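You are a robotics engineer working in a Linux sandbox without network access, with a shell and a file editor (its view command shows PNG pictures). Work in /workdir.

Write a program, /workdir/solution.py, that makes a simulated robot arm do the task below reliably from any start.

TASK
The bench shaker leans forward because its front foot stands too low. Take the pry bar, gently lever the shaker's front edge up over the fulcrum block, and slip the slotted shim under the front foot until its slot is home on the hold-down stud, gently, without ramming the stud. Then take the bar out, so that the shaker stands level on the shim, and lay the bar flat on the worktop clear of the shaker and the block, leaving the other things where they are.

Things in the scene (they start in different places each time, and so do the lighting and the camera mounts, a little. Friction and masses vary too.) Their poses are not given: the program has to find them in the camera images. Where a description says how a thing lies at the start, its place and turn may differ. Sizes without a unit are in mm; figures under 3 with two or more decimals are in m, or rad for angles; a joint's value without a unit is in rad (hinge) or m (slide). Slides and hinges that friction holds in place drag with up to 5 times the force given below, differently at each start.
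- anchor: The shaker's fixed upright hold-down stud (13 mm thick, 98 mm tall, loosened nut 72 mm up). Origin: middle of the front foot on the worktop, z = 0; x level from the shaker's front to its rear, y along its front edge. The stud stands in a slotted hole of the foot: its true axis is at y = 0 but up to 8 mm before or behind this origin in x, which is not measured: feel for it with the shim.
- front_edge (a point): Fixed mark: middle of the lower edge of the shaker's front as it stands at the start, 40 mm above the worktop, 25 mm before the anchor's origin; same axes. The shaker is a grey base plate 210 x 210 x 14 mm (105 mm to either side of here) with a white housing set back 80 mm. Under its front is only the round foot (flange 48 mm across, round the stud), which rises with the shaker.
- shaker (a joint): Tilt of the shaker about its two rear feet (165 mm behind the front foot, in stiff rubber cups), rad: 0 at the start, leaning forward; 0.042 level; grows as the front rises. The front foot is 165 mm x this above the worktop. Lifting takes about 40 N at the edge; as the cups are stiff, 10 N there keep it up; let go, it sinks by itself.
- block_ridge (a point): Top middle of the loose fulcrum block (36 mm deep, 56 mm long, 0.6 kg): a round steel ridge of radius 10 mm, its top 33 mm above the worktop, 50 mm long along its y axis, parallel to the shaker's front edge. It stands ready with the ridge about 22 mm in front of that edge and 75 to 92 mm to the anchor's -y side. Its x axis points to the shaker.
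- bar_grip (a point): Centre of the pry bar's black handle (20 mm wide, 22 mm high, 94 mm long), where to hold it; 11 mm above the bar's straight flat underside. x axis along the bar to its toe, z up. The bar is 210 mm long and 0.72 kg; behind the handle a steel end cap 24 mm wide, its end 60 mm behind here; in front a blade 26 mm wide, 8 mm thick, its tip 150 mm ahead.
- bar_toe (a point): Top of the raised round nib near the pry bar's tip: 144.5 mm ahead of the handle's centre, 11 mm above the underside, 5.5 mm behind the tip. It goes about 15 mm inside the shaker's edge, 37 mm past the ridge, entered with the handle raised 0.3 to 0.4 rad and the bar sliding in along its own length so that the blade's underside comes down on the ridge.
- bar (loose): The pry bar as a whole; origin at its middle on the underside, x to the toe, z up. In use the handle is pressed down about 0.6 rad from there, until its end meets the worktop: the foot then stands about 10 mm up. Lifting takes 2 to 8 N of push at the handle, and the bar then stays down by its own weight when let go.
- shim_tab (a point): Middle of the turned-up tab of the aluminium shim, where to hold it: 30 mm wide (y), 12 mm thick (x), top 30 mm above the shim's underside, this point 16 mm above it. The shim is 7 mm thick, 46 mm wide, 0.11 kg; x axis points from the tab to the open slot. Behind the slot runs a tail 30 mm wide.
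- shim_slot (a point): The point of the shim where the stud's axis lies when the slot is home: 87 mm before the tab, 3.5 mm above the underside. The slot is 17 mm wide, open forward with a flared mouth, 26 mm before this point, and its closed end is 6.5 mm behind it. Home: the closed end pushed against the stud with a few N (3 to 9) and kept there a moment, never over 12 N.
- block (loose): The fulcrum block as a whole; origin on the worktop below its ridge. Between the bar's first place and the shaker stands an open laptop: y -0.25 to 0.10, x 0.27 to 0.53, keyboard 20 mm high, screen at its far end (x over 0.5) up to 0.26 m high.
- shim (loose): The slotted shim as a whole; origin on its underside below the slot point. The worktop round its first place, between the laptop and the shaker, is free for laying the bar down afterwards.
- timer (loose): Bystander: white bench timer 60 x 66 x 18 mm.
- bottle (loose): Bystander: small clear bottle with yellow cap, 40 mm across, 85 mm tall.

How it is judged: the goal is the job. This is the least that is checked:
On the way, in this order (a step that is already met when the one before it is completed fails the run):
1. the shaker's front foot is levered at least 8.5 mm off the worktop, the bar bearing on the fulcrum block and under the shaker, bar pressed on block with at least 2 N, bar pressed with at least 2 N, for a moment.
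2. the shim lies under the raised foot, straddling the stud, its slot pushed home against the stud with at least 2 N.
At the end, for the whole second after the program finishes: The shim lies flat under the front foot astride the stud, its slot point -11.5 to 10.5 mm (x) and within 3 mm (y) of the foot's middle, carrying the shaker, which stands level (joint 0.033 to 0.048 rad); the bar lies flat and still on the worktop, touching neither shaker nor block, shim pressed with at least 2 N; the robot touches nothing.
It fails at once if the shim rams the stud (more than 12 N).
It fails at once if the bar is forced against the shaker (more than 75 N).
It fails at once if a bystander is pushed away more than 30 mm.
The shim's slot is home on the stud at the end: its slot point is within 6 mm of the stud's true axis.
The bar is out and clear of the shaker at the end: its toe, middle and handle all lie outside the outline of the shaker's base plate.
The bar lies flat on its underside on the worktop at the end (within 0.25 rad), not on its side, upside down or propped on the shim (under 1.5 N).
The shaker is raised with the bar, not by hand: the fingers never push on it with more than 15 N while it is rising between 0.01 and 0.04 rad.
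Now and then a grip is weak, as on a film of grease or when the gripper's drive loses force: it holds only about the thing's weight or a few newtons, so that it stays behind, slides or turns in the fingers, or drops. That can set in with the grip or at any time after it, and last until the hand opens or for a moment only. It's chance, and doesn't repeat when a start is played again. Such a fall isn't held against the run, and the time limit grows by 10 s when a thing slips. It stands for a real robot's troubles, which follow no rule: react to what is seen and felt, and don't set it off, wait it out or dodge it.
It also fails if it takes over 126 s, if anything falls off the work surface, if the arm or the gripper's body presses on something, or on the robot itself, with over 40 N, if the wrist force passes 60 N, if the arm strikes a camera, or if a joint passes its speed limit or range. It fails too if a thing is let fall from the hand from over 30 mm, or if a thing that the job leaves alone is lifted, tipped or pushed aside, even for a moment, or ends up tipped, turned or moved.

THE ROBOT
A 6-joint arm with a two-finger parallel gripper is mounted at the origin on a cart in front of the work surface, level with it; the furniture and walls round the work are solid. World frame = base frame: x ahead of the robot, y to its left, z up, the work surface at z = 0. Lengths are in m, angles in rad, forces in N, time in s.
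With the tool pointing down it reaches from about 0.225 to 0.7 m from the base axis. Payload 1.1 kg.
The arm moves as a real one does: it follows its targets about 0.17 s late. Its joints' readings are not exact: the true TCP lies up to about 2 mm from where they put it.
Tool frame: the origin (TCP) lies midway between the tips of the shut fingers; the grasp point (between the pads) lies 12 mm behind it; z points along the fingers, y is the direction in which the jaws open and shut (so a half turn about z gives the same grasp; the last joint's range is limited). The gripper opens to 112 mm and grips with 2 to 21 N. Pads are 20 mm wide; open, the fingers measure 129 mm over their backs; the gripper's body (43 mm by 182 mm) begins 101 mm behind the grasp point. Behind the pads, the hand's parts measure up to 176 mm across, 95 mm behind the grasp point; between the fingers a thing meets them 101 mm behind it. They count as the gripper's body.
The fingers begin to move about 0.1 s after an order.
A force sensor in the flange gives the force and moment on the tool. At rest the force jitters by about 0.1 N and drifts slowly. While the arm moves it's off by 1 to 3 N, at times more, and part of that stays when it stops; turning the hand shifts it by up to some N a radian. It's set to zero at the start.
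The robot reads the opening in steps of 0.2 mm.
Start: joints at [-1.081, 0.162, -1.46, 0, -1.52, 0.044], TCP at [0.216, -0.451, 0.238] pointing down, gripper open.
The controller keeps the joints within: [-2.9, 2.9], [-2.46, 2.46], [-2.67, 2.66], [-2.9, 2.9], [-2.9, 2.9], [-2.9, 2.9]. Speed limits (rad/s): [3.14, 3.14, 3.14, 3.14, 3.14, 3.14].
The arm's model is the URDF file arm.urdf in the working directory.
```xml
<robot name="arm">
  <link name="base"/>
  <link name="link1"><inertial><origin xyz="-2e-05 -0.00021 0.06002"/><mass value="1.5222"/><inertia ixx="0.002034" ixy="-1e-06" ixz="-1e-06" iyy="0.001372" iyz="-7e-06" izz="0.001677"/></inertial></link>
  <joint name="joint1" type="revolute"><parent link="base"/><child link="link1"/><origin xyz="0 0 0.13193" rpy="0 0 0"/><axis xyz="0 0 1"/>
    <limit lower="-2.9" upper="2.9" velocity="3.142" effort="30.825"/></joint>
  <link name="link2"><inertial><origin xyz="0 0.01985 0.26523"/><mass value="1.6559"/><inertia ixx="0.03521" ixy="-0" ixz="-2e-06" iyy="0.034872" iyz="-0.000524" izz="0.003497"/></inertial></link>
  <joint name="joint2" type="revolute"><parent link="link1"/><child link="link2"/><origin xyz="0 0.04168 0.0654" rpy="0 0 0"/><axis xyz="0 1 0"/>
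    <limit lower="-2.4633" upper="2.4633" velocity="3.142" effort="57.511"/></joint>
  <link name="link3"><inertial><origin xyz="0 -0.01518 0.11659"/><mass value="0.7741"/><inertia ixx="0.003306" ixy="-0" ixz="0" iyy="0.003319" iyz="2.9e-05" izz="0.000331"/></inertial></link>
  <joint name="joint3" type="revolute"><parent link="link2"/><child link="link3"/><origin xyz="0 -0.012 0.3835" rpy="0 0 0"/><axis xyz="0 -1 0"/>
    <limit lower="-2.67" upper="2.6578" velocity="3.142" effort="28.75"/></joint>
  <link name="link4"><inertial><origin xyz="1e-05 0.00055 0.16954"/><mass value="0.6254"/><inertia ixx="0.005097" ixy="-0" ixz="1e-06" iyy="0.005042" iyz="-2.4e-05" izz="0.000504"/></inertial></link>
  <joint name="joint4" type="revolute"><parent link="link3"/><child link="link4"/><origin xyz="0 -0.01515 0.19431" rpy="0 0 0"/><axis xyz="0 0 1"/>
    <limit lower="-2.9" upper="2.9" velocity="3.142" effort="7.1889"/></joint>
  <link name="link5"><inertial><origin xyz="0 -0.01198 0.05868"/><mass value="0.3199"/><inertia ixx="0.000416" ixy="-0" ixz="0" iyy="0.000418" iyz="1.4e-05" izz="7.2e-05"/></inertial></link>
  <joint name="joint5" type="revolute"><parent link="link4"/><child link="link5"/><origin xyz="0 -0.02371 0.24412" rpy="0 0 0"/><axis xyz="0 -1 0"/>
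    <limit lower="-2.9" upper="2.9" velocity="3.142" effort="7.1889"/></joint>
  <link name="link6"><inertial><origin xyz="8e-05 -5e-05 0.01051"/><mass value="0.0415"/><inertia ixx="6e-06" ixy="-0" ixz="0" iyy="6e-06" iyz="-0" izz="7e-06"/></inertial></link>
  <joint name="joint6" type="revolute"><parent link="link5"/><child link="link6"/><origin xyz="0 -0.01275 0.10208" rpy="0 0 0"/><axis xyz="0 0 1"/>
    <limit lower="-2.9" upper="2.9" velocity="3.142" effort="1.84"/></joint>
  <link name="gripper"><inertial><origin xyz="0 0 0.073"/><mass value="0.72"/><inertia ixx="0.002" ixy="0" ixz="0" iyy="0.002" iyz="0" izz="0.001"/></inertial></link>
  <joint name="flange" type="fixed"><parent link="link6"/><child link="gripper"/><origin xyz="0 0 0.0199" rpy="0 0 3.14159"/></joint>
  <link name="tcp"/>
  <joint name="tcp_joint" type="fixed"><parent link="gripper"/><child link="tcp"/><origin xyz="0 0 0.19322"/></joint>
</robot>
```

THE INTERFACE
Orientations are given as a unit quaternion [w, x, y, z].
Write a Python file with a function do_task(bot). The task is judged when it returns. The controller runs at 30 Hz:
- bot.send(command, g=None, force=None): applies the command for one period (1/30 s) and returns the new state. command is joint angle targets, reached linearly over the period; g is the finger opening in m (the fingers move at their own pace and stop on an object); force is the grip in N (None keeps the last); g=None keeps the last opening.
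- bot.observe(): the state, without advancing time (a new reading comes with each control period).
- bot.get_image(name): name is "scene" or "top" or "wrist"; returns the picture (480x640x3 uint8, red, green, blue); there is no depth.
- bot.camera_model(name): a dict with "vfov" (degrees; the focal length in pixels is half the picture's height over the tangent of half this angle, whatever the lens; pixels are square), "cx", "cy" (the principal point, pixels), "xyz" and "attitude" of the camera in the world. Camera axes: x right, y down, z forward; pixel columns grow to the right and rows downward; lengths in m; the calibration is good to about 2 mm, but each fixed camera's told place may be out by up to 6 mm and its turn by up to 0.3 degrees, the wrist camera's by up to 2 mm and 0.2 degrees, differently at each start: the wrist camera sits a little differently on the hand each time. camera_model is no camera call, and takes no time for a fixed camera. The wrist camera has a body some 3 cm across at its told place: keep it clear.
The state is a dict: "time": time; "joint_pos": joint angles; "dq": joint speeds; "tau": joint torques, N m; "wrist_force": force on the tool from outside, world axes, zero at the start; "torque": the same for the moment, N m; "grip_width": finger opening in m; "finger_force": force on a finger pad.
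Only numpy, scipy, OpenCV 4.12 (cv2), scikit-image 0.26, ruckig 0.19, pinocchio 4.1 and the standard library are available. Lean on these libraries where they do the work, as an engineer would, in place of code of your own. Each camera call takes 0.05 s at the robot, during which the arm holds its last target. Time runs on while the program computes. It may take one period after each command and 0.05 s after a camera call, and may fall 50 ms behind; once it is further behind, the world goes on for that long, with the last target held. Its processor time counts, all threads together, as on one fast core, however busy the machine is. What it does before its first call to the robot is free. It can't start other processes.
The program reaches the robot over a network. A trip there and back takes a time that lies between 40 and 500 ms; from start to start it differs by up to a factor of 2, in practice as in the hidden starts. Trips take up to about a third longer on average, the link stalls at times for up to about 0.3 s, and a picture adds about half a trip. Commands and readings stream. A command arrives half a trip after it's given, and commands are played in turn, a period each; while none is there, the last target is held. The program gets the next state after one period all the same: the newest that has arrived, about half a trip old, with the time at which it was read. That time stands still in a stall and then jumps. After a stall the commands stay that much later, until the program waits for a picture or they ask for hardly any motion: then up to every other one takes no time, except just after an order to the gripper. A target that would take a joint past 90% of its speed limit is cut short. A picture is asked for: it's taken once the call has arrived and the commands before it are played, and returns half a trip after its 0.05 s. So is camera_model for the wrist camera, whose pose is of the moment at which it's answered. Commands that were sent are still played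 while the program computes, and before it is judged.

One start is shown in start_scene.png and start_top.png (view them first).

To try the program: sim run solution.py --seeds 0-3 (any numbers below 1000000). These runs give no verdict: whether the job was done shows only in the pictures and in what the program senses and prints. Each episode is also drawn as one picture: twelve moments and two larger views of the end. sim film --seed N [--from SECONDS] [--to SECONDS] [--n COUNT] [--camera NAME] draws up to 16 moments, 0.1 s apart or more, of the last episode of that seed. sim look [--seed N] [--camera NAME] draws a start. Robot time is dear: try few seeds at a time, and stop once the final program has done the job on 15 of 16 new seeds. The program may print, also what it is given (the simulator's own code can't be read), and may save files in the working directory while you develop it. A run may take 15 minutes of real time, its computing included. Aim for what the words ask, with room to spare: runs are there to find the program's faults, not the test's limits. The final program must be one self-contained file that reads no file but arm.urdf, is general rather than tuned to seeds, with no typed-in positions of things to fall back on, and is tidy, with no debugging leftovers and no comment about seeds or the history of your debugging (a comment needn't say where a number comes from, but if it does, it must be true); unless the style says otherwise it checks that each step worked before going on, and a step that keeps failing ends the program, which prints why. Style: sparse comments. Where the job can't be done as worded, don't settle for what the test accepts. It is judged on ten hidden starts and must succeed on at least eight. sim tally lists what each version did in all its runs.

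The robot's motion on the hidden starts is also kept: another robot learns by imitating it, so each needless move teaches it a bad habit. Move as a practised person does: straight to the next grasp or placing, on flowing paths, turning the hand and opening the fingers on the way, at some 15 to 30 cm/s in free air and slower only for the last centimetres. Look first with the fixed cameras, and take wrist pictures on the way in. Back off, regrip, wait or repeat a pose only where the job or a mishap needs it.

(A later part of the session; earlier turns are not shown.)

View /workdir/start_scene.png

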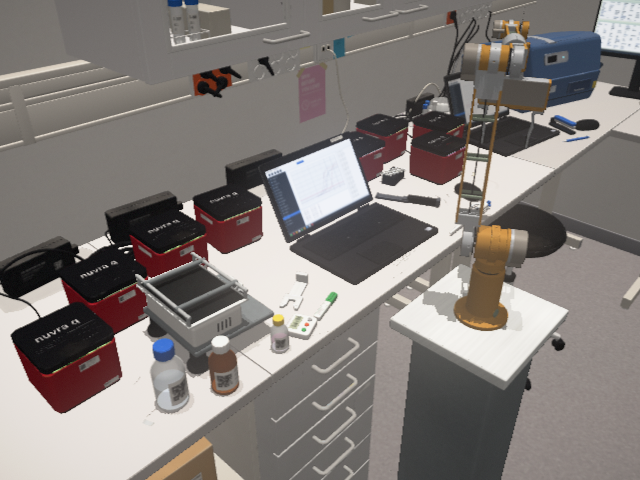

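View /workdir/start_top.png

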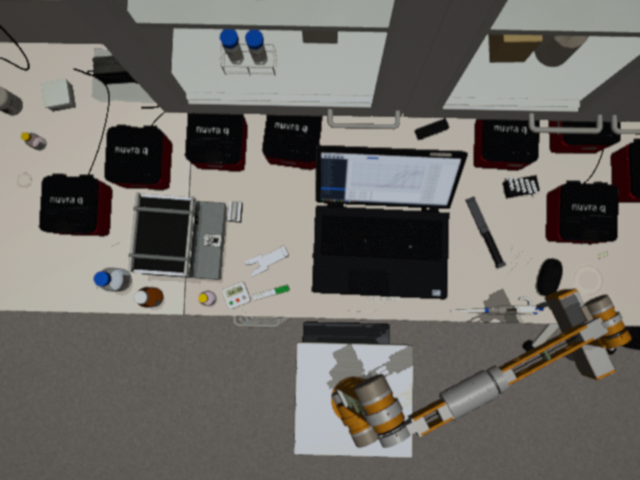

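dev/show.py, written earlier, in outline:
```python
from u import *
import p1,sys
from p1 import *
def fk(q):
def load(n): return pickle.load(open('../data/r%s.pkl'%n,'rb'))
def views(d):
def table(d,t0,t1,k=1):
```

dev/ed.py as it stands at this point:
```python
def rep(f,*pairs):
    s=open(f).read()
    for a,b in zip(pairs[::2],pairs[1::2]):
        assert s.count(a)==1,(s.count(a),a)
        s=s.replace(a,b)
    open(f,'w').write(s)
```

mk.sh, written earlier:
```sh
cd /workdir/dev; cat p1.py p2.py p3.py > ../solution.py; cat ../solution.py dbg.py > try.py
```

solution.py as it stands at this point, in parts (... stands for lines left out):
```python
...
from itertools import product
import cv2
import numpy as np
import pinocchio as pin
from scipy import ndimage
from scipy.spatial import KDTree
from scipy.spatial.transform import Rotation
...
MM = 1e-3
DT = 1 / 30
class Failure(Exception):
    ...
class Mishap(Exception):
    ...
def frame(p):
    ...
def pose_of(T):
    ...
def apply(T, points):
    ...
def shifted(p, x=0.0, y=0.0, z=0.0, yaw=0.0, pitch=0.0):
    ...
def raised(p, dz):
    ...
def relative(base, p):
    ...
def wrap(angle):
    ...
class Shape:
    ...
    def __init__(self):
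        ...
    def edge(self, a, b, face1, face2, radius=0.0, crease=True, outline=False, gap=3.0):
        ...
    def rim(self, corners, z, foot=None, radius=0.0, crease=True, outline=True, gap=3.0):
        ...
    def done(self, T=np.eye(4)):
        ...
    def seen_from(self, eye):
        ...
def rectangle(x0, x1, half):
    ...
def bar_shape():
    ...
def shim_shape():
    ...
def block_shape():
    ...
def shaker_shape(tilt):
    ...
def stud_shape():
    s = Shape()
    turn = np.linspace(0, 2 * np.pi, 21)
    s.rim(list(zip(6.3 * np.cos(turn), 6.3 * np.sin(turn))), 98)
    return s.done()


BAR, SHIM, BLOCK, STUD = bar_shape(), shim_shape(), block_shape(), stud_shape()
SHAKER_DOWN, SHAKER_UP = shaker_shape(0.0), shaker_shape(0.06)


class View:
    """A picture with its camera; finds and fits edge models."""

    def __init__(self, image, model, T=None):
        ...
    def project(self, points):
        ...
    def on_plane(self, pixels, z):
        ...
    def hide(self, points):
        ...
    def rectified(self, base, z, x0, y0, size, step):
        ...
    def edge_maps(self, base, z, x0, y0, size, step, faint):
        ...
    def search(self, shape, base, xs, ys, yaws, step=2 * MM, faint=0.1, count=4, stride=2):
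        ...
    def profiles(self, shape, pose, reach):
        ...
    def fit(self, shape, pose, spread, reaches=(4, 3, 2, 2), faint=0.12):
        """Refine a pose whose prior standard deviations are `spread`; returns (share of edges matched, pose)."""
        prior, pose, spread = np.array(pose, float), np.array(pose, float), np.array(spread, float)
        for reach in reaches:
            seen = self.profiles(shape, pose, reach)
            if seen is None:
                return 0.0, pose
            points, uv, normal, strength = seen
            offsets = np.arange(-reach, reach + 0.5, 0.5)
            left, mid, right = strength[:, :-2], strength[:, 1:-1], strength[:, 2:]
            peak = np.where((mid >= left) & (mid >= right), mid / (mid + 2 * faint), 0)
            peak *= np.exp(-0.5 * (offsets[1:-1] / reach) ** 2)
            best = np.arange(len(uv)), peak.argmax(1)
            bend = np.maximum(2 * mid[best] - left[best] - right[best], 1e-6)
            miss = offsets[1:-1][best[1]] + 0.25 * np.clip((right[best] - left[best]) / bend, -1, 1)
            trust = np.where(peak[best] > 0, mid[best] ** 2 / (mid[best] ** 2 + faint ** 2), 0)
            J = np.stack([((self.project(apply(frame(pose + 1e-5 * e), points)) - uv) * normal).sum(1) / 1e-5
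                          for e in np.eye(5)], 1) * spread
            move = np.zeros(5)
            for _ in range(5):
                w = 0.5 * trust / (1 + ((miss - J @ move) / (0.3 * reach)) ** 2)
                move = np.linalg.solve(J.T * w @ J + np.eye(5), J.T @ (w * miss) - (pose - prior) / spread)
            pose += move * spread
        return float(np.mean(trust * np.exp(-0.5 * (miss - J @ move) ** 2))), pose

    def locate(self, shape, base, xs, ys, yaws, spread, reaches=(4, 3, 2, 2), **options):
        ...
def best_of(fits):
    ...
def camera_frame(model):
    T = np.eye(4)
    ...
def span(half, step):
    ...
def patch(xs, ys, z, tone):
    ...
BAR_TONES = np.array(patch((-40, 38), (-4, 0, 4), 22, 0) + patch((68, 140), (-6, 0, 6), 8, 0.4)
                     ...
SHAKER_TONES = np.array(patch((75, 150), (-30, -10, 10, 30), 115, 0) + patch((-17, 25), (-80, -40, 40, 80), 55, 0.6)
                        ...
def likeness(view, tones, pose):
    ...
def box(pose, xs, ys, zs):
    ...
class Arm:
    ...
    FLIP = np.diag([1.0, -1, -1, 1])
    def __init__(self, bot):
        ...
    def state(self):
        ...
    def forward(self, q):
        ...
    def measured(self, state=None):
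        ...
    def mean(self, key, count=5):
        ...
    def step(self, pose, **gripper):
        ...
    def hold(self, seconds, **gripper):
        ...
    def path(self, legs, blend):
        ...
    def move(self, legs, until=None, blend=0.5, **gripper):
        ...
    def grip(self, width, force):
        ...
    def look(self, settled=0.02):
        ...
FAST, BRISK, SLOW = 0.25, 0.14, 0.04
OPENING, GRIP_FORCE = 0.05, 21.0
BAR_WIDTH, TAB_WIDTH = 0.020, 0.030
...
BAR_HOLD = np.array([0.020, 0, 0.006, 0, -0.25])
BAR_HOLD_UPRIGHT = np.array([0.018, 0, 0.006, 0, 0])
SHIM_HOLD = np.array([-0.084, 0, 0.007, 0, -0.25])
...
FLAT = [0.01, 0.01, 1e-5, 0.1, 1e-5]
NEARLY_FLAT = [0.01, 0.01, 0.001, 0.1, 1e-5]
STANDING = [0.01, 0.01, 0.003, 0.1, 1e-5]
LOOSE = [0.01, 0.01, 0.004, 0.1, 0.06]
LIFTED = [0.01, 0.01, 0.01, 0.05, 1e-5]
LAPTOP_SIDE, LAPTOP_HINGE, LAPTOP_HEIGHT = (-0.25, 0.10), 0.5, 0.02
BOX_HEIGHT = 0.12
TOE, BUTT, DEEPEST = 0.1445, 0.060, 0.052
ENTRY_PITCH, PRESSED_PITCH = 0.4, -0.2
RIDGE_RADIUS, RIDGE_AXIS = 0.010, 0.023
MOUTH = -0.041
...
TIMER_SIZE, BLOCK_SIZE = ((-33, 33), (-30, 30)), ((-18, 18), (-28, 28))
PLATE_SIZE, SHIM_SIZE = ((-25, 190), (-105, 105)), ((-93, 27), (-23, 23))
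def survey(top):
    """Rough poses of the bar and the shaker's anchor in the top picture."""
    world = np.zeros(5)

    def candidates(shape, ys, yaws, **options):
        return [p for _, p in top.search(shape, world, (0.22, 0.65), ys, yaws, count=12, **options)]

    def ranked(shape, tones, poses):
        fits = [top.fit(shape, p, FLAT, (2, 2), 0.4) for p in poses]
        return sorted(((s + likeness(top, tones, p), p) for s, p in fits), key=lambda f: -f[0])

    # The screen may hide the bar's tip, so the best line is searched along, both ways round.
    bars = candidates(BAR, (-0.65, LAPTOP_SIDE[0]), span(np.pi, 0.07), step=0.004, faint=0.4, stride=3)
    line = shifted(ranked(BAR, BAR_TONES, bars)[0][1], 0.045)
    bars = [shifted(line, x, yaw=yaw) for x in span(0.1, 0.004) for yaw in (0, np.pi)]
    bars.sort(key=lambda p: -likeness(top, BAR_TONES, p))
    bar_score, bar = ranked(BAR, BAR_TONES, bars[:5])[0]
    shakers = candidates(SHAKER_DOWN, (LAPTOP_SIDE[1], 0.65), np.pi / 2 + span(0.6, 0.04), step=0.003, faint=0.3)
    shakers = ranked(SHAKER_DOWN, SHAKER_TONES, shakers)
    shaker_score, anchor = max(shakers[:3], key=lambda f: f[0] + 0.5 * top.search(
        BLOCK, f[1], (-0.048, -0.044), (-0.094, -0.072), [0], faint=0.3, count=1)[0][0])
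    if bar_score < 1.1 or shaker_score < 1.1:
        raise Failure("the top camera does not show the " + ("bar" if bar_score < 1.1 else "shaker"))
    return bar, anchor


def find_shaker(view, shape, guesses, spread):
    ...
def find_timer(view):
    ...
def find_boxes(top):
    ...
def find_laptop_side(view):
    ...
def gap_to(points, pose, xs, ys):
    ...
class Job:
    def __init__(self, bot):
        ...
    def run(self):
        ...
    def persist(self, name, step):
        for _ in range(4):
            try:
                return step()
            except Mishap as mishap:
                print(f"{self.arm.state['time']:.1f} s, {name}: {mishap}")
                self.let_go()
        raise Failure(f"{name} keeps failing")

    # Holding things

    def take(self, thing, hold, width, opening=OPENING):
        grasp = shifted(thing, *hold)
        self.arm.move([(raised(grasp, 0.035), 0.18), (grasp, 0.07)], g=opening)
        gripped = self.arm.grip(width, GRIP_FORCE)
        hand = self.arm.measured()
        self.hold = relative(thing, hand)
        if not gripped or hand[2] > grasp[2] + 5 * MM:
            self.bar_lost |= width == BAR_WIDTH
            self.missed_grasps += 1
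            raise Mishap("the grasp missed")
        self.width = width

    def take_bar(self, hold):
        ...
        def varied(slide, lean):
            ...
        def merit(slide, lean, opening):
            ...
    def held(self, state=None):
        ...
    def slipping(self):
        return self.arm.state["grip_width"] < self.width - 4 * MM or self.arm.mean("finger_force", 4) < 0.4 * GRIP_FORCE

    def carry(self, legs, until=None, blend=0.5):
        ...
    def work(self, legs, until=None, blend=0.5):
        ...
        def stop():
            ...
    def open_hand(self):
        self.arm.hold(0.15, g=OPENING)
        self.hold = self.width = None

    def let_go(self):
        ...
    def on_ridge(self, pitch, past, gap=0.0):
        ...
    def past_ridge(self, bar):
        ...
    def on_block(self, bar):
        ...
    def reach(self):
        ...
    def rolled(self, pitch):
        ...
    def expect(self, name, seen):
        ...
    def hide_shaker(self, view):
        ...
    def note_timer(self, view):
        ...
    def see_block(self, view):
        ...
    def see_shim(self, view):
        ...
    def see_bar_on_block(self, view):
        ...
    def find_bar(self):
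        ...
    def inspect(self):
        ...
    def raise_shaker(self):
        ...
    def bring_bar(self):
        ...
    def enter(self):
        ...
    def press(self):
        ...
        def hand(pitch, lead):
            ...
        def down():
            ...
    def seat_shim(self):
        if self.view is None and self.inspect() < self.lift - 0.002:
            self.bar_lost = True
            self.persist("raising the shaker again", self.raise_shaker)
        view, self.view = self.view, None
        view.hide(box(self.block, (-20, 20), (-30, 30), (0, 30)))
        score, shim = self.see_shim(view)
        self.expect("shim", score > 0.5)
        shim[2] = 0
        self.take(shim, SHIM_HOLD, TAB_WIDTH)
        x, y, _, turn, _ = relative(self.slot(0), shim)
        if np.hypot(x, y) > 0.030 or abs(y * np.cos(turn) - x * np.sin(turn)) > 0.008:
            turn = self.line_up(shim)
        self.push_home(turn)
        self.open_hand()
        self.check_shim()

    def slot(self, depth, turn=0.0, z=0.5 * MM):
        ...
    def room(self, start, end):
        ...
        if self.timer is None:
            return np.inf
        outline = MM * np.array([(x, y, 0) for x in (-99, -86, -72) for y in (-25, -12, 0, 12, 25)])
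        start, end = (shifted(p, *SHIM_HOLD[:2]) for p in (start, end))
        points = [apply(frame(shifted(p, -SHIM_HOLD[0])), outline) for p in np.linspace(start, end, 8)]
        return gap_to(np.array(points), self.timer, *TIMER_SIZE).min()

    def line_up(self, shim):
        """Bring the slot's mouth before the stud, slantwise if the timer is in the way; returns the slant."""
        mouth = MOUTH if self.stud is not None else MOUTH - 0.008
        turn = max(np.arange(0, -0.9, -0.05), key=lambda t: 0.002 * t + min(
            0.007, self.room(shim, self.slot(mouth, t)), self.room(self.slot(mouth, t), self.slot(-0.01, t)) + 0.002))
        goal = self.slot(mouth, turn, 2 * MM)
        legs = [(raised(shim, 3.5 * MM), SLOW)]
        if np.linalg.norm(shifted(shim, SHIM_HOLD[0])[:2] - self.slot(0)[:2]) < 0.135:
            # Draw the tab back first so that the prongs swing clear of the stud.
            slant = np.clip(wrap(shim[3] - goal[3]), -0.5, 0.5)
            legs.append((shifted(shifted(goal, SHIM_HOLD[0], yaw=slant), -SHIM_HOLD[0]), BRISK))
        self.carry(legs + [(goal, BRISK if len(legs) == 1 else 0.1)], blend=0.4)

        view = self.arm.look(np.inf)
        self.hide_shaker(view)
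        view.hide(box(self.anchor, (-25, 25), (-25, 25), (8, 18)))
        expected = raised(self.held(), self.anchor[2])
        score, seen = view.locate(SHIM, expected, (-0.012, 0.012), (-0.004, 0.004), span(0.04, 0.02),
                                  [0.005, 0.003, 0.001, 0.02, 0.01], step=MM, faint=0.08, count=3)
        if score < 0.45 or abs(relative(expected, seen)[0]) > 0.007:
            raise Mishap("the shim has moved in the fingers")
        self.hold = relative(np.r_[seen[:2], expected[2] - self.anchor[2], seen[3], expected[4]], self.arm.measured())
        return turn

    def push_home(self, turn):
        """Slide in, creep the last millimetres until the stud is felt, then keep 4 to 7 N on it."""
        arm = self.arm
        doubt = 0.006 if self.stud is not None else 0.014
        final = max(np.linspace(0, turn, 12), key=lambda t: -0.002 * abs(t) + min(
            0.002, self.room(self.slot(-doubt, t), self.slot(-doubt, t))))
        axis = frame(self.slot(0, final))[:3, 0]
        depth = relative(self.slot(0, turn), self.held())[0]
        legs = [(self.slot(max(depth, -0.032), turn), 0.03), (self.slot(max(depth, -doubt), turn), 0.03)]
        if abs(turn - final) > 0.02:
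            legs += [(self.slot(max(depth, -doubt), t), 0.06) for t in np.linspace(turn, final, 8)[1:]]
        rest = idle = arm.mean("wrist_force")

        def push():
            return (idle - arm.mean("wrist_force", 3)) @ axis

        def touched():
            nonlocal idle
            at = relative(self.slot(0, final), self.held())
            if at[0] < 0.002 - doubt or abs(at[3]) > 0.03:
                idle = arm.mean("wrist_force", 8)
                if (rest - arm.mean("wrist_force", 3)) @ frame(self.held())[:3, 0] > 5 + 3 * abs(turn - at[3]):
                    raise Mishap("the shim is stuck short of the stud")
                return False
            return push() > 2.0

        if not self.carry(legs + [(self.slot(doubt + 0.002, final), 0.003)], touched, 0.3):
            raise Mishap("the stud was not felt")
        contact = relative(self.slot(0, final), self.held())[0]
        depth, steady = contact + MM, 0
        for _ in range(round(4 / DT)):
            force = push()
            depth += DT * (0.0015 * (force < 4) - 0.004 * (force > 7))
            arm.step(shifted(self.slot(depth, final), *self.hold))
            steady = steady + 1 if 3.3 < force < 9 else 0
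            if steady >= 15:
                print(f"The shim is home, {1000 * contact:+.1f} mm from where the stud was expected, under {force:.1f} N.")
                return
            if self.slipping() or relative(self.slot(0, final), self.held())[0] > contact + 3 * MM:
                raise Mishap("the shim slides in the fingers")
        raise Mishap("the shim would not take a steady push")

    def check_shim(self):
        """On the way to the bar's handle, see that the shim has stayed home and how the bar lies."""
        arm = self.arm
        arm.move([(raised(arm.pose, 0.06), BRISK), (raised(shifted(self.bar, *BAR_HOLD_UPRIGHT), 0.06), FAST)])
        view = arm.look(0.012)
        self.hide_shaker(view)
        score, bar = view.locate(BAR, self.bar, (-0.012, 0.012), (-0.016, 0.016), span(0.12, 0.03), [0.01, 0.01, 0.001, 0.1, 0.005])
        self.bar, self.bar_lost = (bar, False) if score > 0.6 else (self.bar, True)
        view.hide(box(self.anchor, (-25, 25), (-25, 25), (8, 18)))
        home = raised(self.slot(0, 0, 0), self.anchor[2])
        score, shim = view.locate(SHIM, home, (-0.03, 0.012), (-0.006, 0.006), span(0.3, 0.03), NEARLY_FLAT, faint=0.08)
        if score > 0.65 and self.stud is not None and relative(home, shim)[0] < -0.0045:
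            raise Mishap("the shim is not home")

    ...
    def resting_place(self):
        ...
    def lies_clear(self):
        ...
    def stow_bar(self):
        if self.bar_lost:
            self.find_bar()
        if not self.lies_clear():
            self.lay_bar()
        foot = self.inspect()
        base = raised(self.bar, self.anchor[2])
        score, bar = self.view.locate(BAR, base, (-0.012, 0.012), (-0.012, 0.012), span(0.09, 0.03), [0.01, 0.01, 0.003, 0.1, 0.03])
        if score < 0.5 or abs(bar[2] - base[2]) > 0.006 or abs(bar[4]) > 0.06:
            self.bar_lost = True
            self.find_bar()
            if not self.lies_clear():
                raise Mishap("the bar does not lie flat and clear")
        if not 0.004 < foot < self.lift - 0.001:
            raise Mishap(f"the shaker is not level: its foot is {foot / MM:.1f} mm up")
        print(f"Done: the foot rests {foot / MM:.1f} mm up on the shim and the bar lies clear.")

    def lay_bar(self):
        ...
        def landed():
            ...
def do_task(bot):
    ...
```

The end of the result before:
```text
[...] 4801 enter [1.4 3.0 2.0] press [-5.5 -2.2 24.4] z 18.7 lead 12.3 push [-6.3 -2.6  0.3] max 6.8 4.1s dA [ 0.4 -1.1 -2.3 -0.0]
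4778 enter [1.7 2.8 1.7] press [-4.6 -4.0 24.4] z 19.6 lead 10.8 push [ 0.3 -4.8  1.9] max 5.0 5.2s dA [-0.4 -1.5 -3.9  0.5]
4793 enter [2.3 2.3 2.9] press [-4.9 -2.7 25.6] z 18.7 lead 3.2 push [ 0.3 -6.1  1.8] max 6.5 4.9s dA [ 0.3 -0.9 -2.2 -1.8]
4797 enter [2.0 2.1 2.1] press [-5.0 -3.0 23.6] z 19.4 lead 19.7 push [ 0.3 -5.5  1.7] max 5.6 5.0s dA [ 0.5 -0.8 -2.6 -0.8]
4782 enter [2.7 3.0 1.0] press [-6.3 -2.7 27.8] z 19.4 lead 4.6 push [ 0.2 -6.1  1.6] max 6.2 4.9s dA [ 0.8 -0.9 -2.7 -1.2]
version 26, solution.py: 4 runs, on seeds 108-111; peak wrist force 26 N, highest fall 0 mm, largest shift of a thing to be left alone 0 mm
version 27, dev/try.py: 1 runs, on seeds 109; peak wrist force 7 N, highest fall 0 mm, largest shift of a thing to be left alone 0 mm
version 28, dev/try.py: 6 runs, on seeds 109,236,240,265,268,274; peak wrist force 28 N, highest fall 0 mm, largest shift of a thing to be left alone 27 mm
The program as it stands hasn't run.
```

```bash
cd /workdir/dev; python3 show.py 4793 | tail -8; cp ../pics/a.png ../pics/c.png; python3 show.py 4801 | sed -n '12,60p'
```

View /workdir/pics/a.png

View /workdir/pics/c.png

```text
take 29.9
open_hand 37.5
inspect 37.6
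  v6 SHAKER_UP 0.87 [ 0.4426  0.3505 -0.0046  1.5655 -0.    ] rel [-0.0014 -0.0004 -0.0012 -0.0021 -0.    ]
  v6 STUD 0.89 [ 0.4421  0.3537 -0.0024  1.5655 -0.    ] rel [0.0032 0.0005 0.     0.     0.    ]
  -> inspect 0.007986061300863906
  timer [-0.0181  0.1282  0.0024 -2.97   -0.    ]
  v6 BAR 0.52 [ 0.4407  0.1702 -0.0021  0.0435 -0.0082] rel [ 0.0092  0.0016  0.0003 -0.0241 -0.0082]
press 11.4
open_hand 15.2
  -> press True
inspect 15.4
  v3 SHAKER_UP 0.88 [0.4484 0.3357 0.0001 1.5996 0.    ] rel [ 0.0002 -0.0004  0.0014 -0.      0.    ]
  v3 STUD 0.78 [ 0.4481  0.3358 -0.0004  1.5996  0.    ] rel [ 0.0001  0.0003 -0.      0.      0.    ]
  -> inspect 0.01037910610141556
  timer [-0.0925  0.024   0.0004  2.9884  0.    ]
  v3 SHIM 0.79 [ 0.3253  0.3246 -0.0012  1.8159  0.    ] rel [-0.0076  0.1233 -0.0009  0.2163  0.    ]
take 18.0
line_up 20.6
  v4 SHIM 0.93 [0.4205 0.3065 0.001  0.7526 0.0052] rel [ 0.0015 -0.0022  0.0004  0.0032  0.0025]
  -> line_up -0.8500000000000001
push_home 23.2
let_go 29.3
open_hand 29.3
inspect 30.4
  v5 SHAKER_UP 0.86 [ 0.4483  0.3358 -0.0002  1.5975  0.    ] rel [ 0.0001  0.0001  0.0012 -0.002   0.    ]
  v5 STUD 0.79 [ 0.4481  0.3359 -0.0004  1.5975  0.    ] rel [0.0001 0.0002 0.     0.     0.    ]
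  -> inspect 0.010157245581377568
  timer [-0.1069  0.0107  0.0004  2.76    0.    ]
  v5 SHIM 0.89 [ 0.4492  0.3342 -0.0006  0.7502  0.    ] rel [-0.0016 -0.0009 -0.0002 -0.8473 -0.    ]
take 32.5
push_home 35.3
open_hand 39.1
check_shim 39.3
  v6 BAR 0.84 [ 0.5416  0.1857  0.0112  1.5913 -0.1994] rel [-0.0016 -0.0015  0.0002  0.015   0.0006]
  v6 SHIM 0.16 [ 0.4564  0.3063 -0.0003  1.7028  0.    ] rel [-0.0299 -0.0073  0.      0.1053  0.    ]
resting_place 41.6
  -> resting_place [0.5201 0.1957 0.     0.6975 0.    ]
take 41.6
open_hand 48.5
inspect 48.6
  v7 SHAKER_UP 0.92 [ 0.4485  0.3345 -0.0026  1.5995 -0.    ] rel [-0.0013 -0.0001 -0.0013  0.002  -0.    ]
  v7 STUD 0.75 [ 0.4484  0.3361 -0.0004  1.5995 -0.    ] rel [ 0.0016 -0.     -0.      0.     -0.    ]
  -> inspect 0.007962564081803233
  timer [-0.1108  0.0051  0.0004  2.5817 -0.    ]
  v7 BAR 0.93 [ 0.5278  0.1973 -0.0026  0.7088 -0.0262] rel [ 0.007  -0.0037 -0.0022  0.0112 -0.0262]
```

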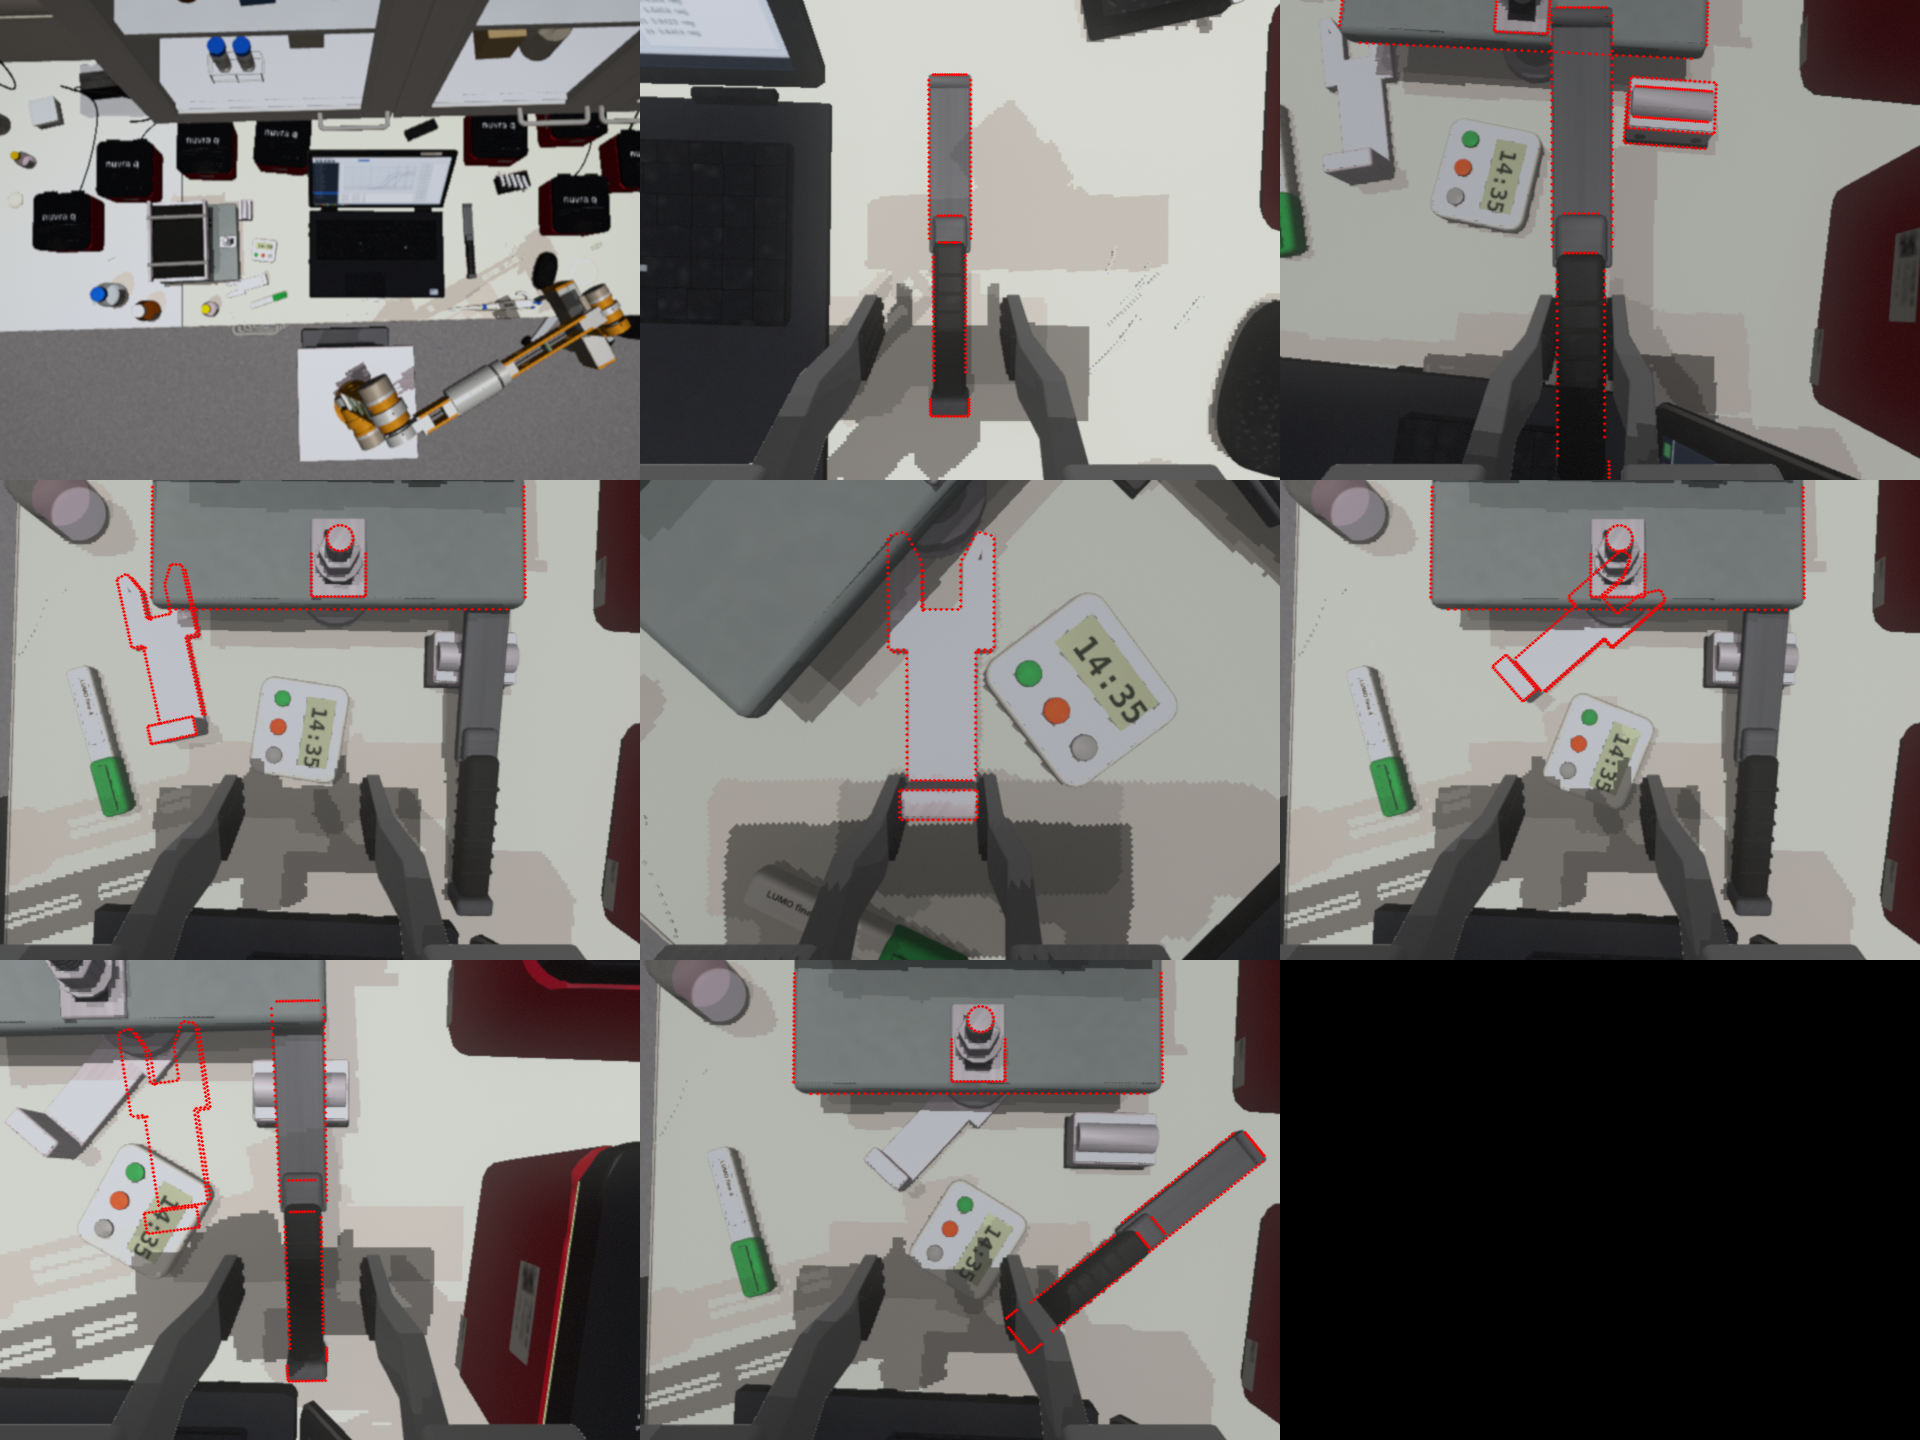

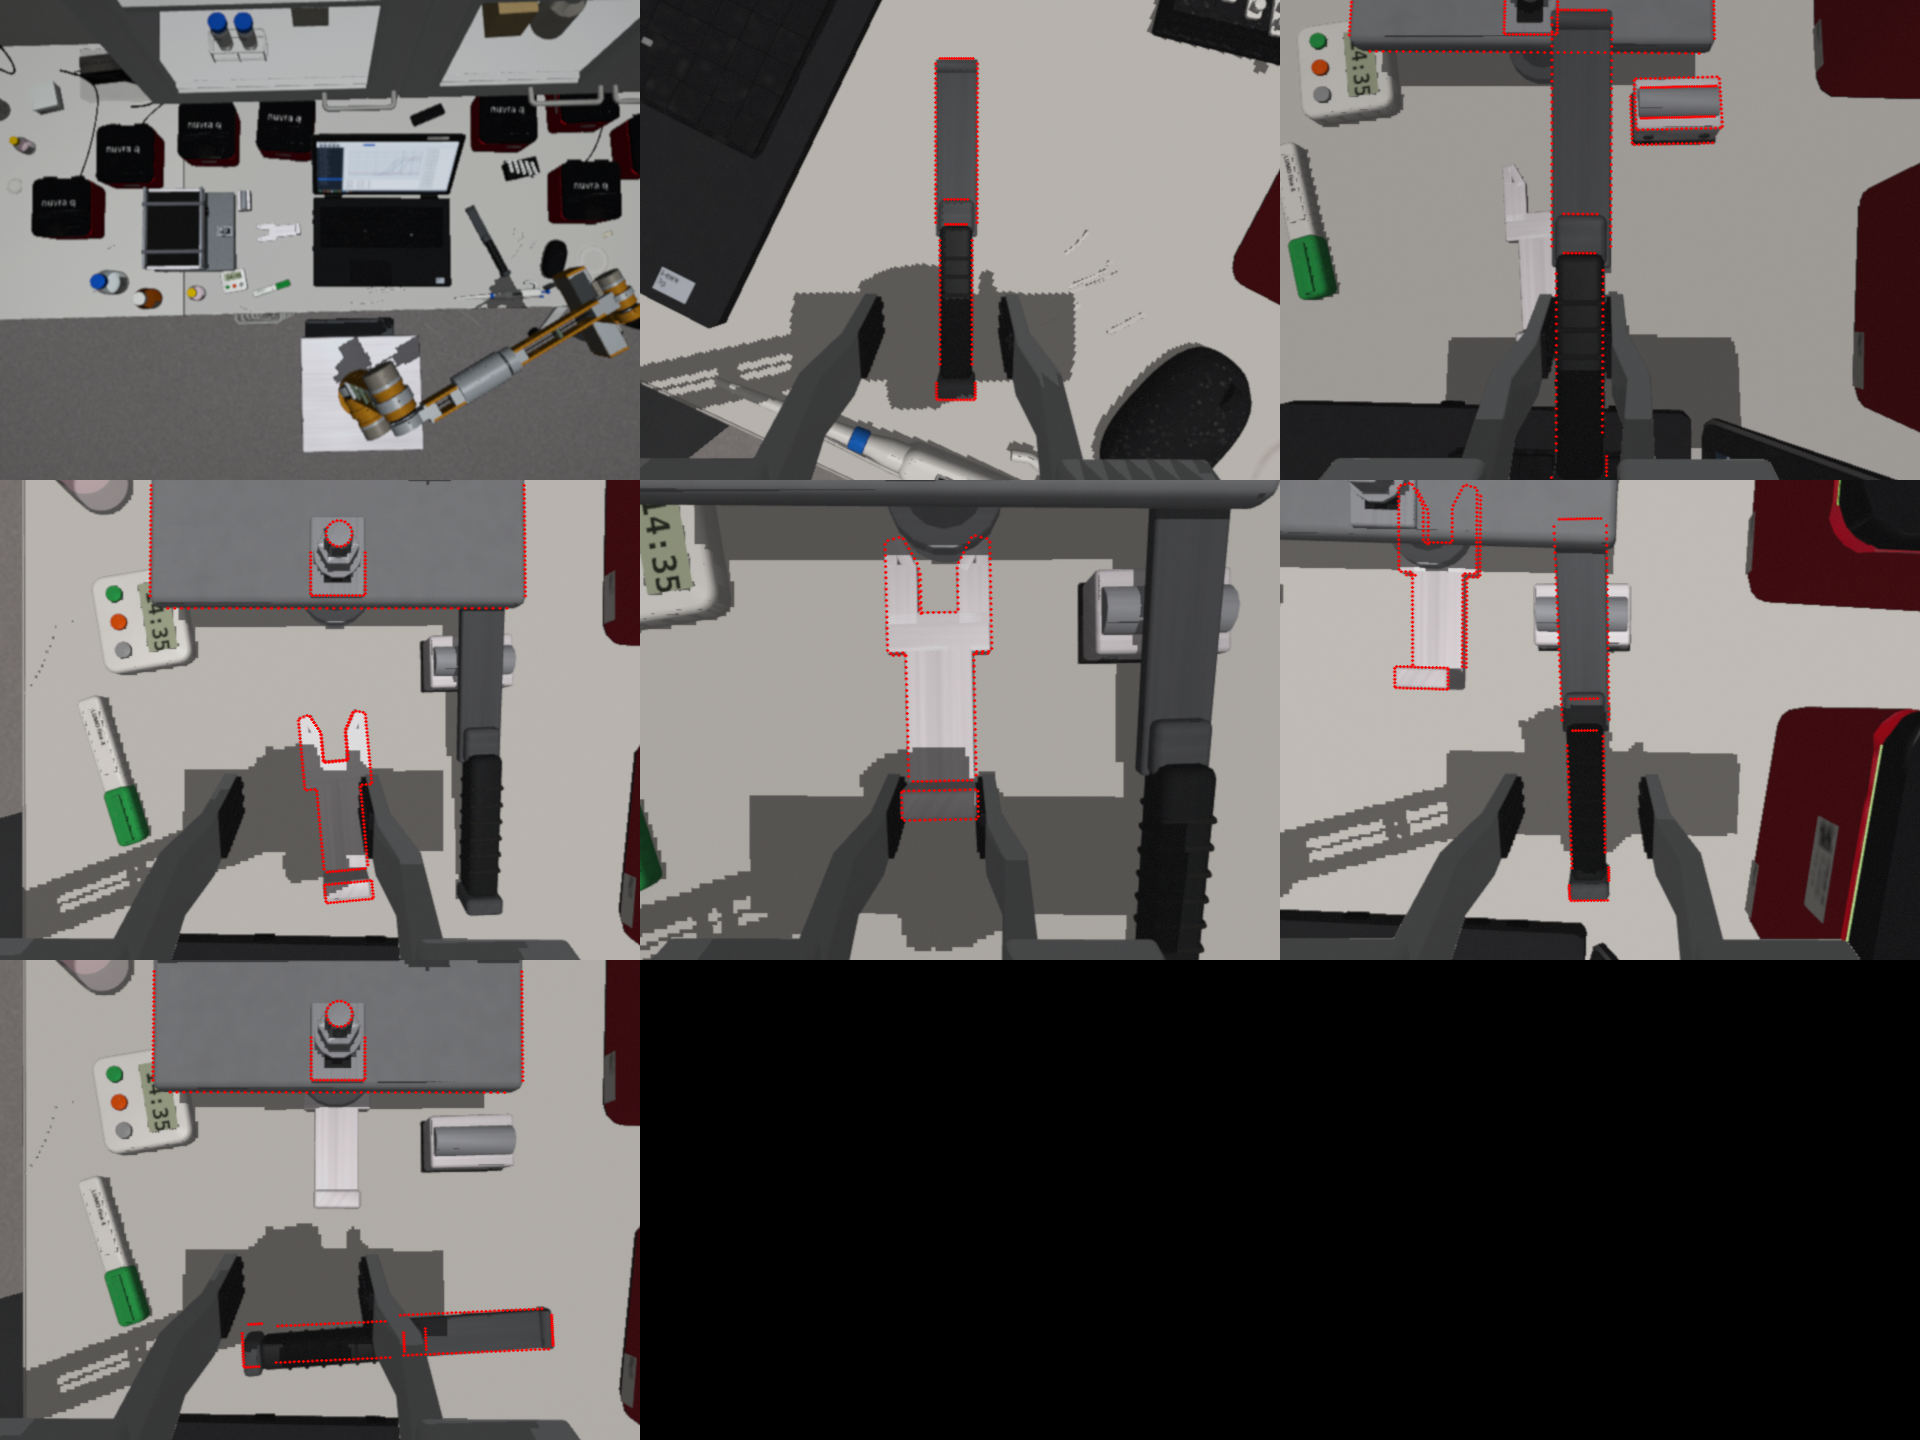

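```bash
cd /workdir/dev; python3 - <<'E'
from show import *
d=load('4801'); table(d,20.4,30,8)
E
```

```text
20.41 [ 345.69  243.39    7.24 1816.31 -250.14] [ 0.03 -0.26 -0.24] [-2.51 -0.33  0.55] [-0.13 -0.06 -0.05] 37.5 0.0
20.67 [ 345.61  243.32    7.13 1819.35 -249.91] [ 0.11 -0.18  0.08] [-3.30 -0.83  0.70] [-0.14  0.03 -0.02] 29.8 18.7
20.94 [ 345.76  243.40    7.12 1813.59 -250.32] [0.65 0.44 3.23] [-2.33 -0.50  0.54] [-0.08 -0.07 -0.05] 29.8 14.2
21.19 [ 345.82  243.33    7.11 1814.89 -250.30] [2.55 1.80 3.16] [-1.84 -0.58  0.12] [-0.09 -0.06 -0.02] 29.8 14.2
21.46 [ 346.73  241.38    8.27 1718.21 -245.22] [3.64 5.06 1.74] [-2.03 -0.60  0.13] [-0.18 -0.04 -0.04] 29.8 14.2
21.71 [ 348.55  242.47    8.33 1548.82 -245.43] [3.82 5.28 1.41] [-2.34 -0.63 -0.88] [-0.19 -0.02 -0.02] 29.8 14.2
22.01 [ 349.88  245.28    8.10 1340.00 -245.99] [4.49 3.78 1.38] [-1.97 -0.38 -0.45] [-0.16  0.03 -0.00] 29.8 14.2
22.25 [ 351.70  246.38    7.84 1170.72 -245.03] [4.64 3.96 1.38] [-2.40  0.60 -1.55] [-0.15  0.06 -0.02] 29.8 14.2
22.53 [ 353.81  247.68    7.53  972.26 -244.09] [3.29 3.16 1.59] [-1.78 -0.14 -0.54] [-0.12  0.08  0.01] 29.8 14.2
23.29 [ 356.73  250.25    8.50  752.12 -248.28] [0.53 0.87 0.56] [-2.18  0.17 -0.44] [-0.13  0.14 -0.00] 29.8 14.2
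23.56 [ 356.82  250.55    8.85  751.79 -249.35] [ 3.68  6.25 -0.97] [-1.97  0.09 -0.41] [-0.14  0.13 -0.01] 29.8 14.2
23.83 [ 357.05  251.22    8.61  749.76 -249.47] [ 8.96 11.28 -0.98] [-1.78 -0.16 -0.19] [-0.15  0.14 -0.02] 29.8 14.2
24.09 [ 361.68  257.00    7.93  747.12 -250.36] [10.18 10.95 -0.31] [-1.82  0.36  0.10] [-0.15  0.12 -0.02] 29.8 14.2
24.38 [ 367.66  263.83    7.74  748.49 -251.00] [10.05  9.56 -0.12] [-2.34  0.78 -0.26] [-0.14  0.11 -0.02] 29.8 14.2
24.62 [ 369.39  265.64    7.70  749.18 -250.49] [10.91 10.17 -0.08] [-2.52 -0.36  0.33] [-0.15  0.12 -0.02] 29.8 14.2
24.89 [ 374.55  270.46    7.69  749.26 -250.38] [ 6.34  5.89 -0.07] [-2.17 -0.36  0.31] [-0.14  0.12 -0.02] 29.8 14.2
25.18 [ 379.55  275.09    7.68  749.30 -250.31] [ 1.93  1.80 -0.06] [-2.07  0.23 -0.24] [-0.15  0.10 -0.02] 29.8 14.2
25.44 [ 380.63  276.09    7.68  749.28 -250.24] [ 1.44  1.36 -0.06] [-2.26  0.32  0.43] [-0.14  0.11 -0.02] 29.8 14.2
25.71 [ 381.23  276.65    7.69  749.29 -250.23] [ 1.42  1.34 -0.06] [-2.33 -0.02  0.40] [-0.13  0.11 -0.02] 29.8 14.2
25.95 [ 381.76  277.16    7.68  749.30 -250.23] [ 1.48  1.38 -0.06] [-2.29 -0.34  0.25] [-0.15  0.10 -0.02] 29.8 14.2
26.23 [ 382.32  277.71    7.67  749.29 -250.04] [ 1.50  1.37 -0.05] [-2.43 -0.07  0.89] [-0.17  0.15 -0.01] 29.8 14.2
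26.51 [ 382.67  278.05    7.46  749.52 -249.31] [1.74 1.57 0.16] [-2.54 -0.51  0.80] [-0.21  0.22 -0.01] 29.8 14.2
26.77 [ 383.17  278.52    7.32  749.54 -249.10] [1.82 1.64 0.30] [-2.89 -0.46  0.76] [-0.24  0.25 -0.01] 29.8 14.2
27.02 [ 383.76  279.04    7.30  749.50 -249.18] [1.82 1.67 0.32] [-2.91 -0.80  0.61] [-0.26  0.27 -0.01] 29.8 14.2
27.31 [ 384.52  279.74    7.40  749.47 -249.61] [1.64 1.52 0.22] [-2.94 -0.75  0.47] [-0.27  0.29  0.01] 29.8 14.2
27.57 [ 385.18  280.34    7.52  749.43 -249.81] [1.57 1.46 0.11] [-3.12 -0.68  0.13] [-0.27  0.28 -0.01] 29.8 14.2
27.84 [ 385.88  280.99    7.63  749.46 -250.13] [ 1.45  1.36 -0.01] [-3.04 -0.77  0.67] [-0.28  0.29 -0.02] 29.8 14.2
28.11 [ 386.54  281.58    7.70  749.45 -250.33] [ 1.38  1.31 -0.08] [-2.84 -0.36  0.39] [-0.27  0.28 -0.02] 29.8 14.2
28.34 [ 387.07  282.08    7.72  749.40 -250.36] [ 1.44  1.36 -0.10] [-3.15 -0.67  0.58] [-0.27  0.26 -0.02] 29.8 14.2
28.62 [ 387.69  282.65    7.71  749.40 -250.36] [ 1.40  1.34 -0.09] [-3.33 -0.61  0.65] [-0.28  0.26 -0.00] 29.8 14.2
28.88 [ 388.20  283.12    7.67  749.36 -250.24] [ 1.47  1.41 -0.05] [-3.41 -0.49  0.50] [-0.27  0.26 -0.02] 29.8 14.2
29.18 [ 388.83  283.68    7.63  749.32 -250.11] [ 1.33  1.31 -0.01] [-3.29 -0.79  0.63] [-0.26  0.26 -0.02] 29.8 14.2
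29.43 [ 389.37  284.18    7.59  749.39 -250.00] [0.82 0.83 0.04] [-3.20 -0.31  0.20] [-0.27  0.26 -0.02] 29.8 14.2
29.71 [ 389.96  284.70    7.57  749.41 -249.96] [0.23 0.31 8.18] [-3.16 -0.70  0.34] [-0.27  0.28 -0.00] 29.8 14.2
29.98 [ 390.46  286.46    8.32  751.71 -252.37] [-0.27 -1.45 40.99] [-1.88  0.54 -0.06] [-0.07  0.09 -0.01] 45.2 0.0
```

```bash
cd /workdir/dev; python3 - <<'E'
from show import *
import glob
for f in sorted(glob.glob('../data/r*.pkl')):
    d=pickle.load(open(f,'rb')); L=[s for q,s in d['log']]
    w=np.array([s['grip_width'] for s in L]); F=np.array([s['finger_force'] for s in L]); t=np.array([s['time'] for s in L])
    k=[i for i in range(4,len(L)-2) if np.ptp(w[i-3:i+3])<3e-4 and .016<w[i]<.034 and t[i]>t[i-3] and np.median(F[i-2:i+1])<20]
    if k: print(f[9:13],len(k),'%.1f-%.1f'%(t[k[0]],t[k[-1]]),np.round(np.percentile(F[k],[0,50,100]),1),w[k[0]].round(3),[m[0]+'%.0f'%m[1] for m in d['marks'] if m[0]=='let_go'])
E
```

```text
1783 25 19.1-19.9 [6.5 6.5 7.5] 0.03 ['let_go19']
2111 72 7.2-9.6 [5. 5. 5.] 0.02 ['let_go7']
2204 14 16.0-16.4 [2.5 2.5 2.5] 0.019 ['let_go19']
2206 7 30.8-31.0 [2. 2. 2.] 0.03 ['let_go6']
2213 1 22.0-22.0 [19.8 19.8 19.8] 0.021 ['let_go10', 'let_go15', 'let_go21', 'let_go27']
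2526 14 20.9-21.4 [5.9 5.9 6.3] 0.03 ['let_go21']
3524 362 21.4-33.8 [12.2 12.2 13.4] 0.03 ['let_go34', 'let_go52', 'let_go53', 'let_go54', 'let_go55']
4801 270 20.7-37.9 [ 8.4 14.2 21. ] 0.03 ['let_go29']
```

```bash
cd /workdir/dev; python3 - <<'E'
from ed import rep
rep('p3.py',
'''        return self.arm.state["grip_width"] < self.width - 4 * MM or self.arm.mean("finger_force", 4) < 0.4 * GRIP_FORCE
''','''        force = np.median([s["finger_force"] for s in self.arm.log[-3:]])
        return self.arm.state["grip_width"] < self.width - 4 * MM or force < 0.75 * GRIP_FORCE
''',
'''        for _ in range(4):
            try:''','''        for _ in range(5):
            try:''',
'''        self.arm.hold(0.15, g=OPENING)
''','''        self.arm.hold(0.15, g=self.tab_opening(self.held()) if self.width == TAB_WIDTH else OPENING)
''',
'self.take(shim, SHIM_HOLD, TAB_WIDTH)','self.take(shim, SHIM_HOLD, TAB_WIDTH, self.tab_opening(shim))',
'def take(self, thing, hold, width, opening=OPENING):','def take(self, thing, hold, width, opening):',
'''    def line_up(self, shim):''','''    def tab_opening(self, shim):
        return OPENING if self.room(shim, shim) > 0.014 else TAB_WIDTH + 0.007

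    def line_up(self, shim):''',
'''base, (-0.012, 0.012), (-0.012, 0.012), span(0.09, 0.03), [0.01, 0.01, 0.003, 0.1, 0.03])''','''base, (-0.016, 0.016), (-0.016, 0.016), span(0.12, 0.03), LOOSE, count=8)''',
'''        score, shim = view.locate(SHIM, home, (-0.03, 0.012), (-0.006, 0.006), span(0.3, 0.03), NEARLY_FLAT, faint=0.08)
''','''        score, shim = view.locate(SHIM, home, (-0.03, 0.012), (-0.006, 0.006), span(0.12, 0.03), NEARLY_FLAT, faint=0.08)
''','home = raised(self.slot(0, 0, 0), self.anchor[2])','home = raised(self.slot(0, turn, 0), self.anchor[2])',
'def check_shim(self):','def check_shim(self, turn):',
'''        self.push_home(turn)
        self.open_hand()
        self.check_shim()''','''        turn = self.push_home(turn)
        self.open_hand()
        self.check_shim(turn)''',
'''N.")
                return
''','''N.")
                return final
''','then keep 4 to 7 N on it."""','then keep 4 to 7 N on it; returns the slant."""')
E
sh mk.sh; python3 - <<'E'
from show import *
import glob
sys.path.insert(0,'..'); import solution as S
o=[]
for f in sorted(glob.glob('../data/r*.pkl'))[-22:]:
    d=pickle.load(open(f,'rb')); V=views(d); n=d.get('notes',[])
    if n and ' BAR ' in n[-1] and any('resting' in x for x in n):
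        pl=np.array([float(x) for x in [x for x in n if '-> resting' in x][-1].split('[')[1].strip(' ]').split()]); A=[p for j,nm,p in d['shown'] if nm=='SHAKER_DOWN'][-1]
        base=raised(pl,A[2]); s,b=V[-1].locate(S.BAR,base,(-.016,.016),(-.016,.016),span(.12,.03),S.LOOSE,count=8); print(f[9:13],'%.2f'%s,(relative(base,b)*1e3).round(1))
E
```

```text
2526 0.88 [  5.1  -3.5  -4.6   9.3 -16.8]
2527 0.89 [  5.8  -5.6  -5.7  20.2 -24. ]
2528 0.88 [  6.3  -6.1  -7.5  31.2 -48.5]
2581 0.90 [  6.6  -5.4  -5.5  24.7 -44.1]
2589 0.88 [  5.   -2.7  -5.7  10.3 -27. ]
2597 0.90 [  6.3  -3.8  -7.7  23.1 -50.2]
2600 0.87 [  5.6  -5.3  -6.6  17.6 -38.2]
2864 0.88 [  6.2  -5.3  -5.2  17.3 -17.9]
2865 0.89 [  6.2  -5.7  -5.9  24.2 -30.5]
2868 0.90 [ 11.6  -1.   -1.2  13.  -13.4]
3215 0.88 [  4.5  -4.3  -4.7  14.8 -22. ]
4778 0.88 [  4.4  -2.7  -4.9  10.6 -21.3]
4782 0.89 [  0.2  -1.3  -2.1  10.4 -12.1]
4793 0.53 [  9.2   1.4  -0.2 -22.1 -13.1]
4797 0.97 [-0.3 -2.   2.7  5.8 41.9]
4801 0.93 [  7.4  -4.2  -3.6  13.3 -32. ]
4802 0.88 [  6.2  -6.7  -7.2  26.6 -40.2]
```

```bash
cd /workdir/dev; python3 - <<'E'
from ed import rep
rep('p3.py','''base, (-0.016, 0.016), (-0.016, 0.016), span(0.12, 0.03), LOOSE, count=8)''','''base, (-0.012, 0.012), (-0.012, 0.012), span(0.09, 0.03), [0.01, 0.01, 0.002, 0.1, 0.03])''')
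E
sh mk.sh; cd ..; sim run solution.py --seeds 112-115
```

```text
seed 112: ran (40.71 s, 0.69 s of it while the program computed)
  peaks (forces smoothed over 0.04 s; joint_speed as a share of its limit): {'wrist_N': 29.13, 'joint_speed': 0.4}
  printed:
    The foot is 10.0 mm up.
    The shim is home, -0.7 mm from where the stud was expected, under 6.5 N.
    Done: the foot rests 7.6 mm up on the shim and the bar lies clear.
seed 113: ran (39.55 s, 0.7 s of it while the program computed)
  peaks (forces smoothed over 0.04 s; joint_speed as a share of its limit): {'wrist_N': 43.12, 'joint_speed': 0.5}
  printed:
    The foot is 11.0 mm up.
    The shim is home, -0.3 mm from where the stud was expected, under 5.8 N.
    Done: the foot rests 7.6 mm up on the shim and the bar lies clear.
seed 114: ran (41.24 s, 0.69 s of it while the program computed)
  peaks (forces smoothed over 0.04 s; joint_speed as a share of its limit): {'wrist_N': 24.52, 'joint_speed': 0.5}
  printed:
    The foot is 10.4 mm up.
    The shim is home, -0.4 mm from where the stud was expected, under 6.4 N.
    Done: the foot rests 7.6 mm up on the shim and the bar lies clear.
seed 115: ran (40.69 s, 0.68 s of it while the program computed)
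  peaks (forces smoothed over 0.04 s; joint_speed as a share of its limit): {'wrist_N': 25.29, 'joint_speed': 0.47}
  printed:
    The foot is 10.2 mm up.
    The shim is home, -0.4 mm from where the stud was expected, under 6.2 N.
    Done: the foot rests 7.3 mm up on the shim and the bar lies clear.
seed 112 drawn, picture: /workdir/pics/film_93_112.png
seed 113 drawn, picture: /workdir/pics/film_93_113.png
seed 114 drawn, picture: /workdir/pics/film_93_114.png
seed 115 drawn, picture: /workdir/pics/film_93_115.png
4 run
```

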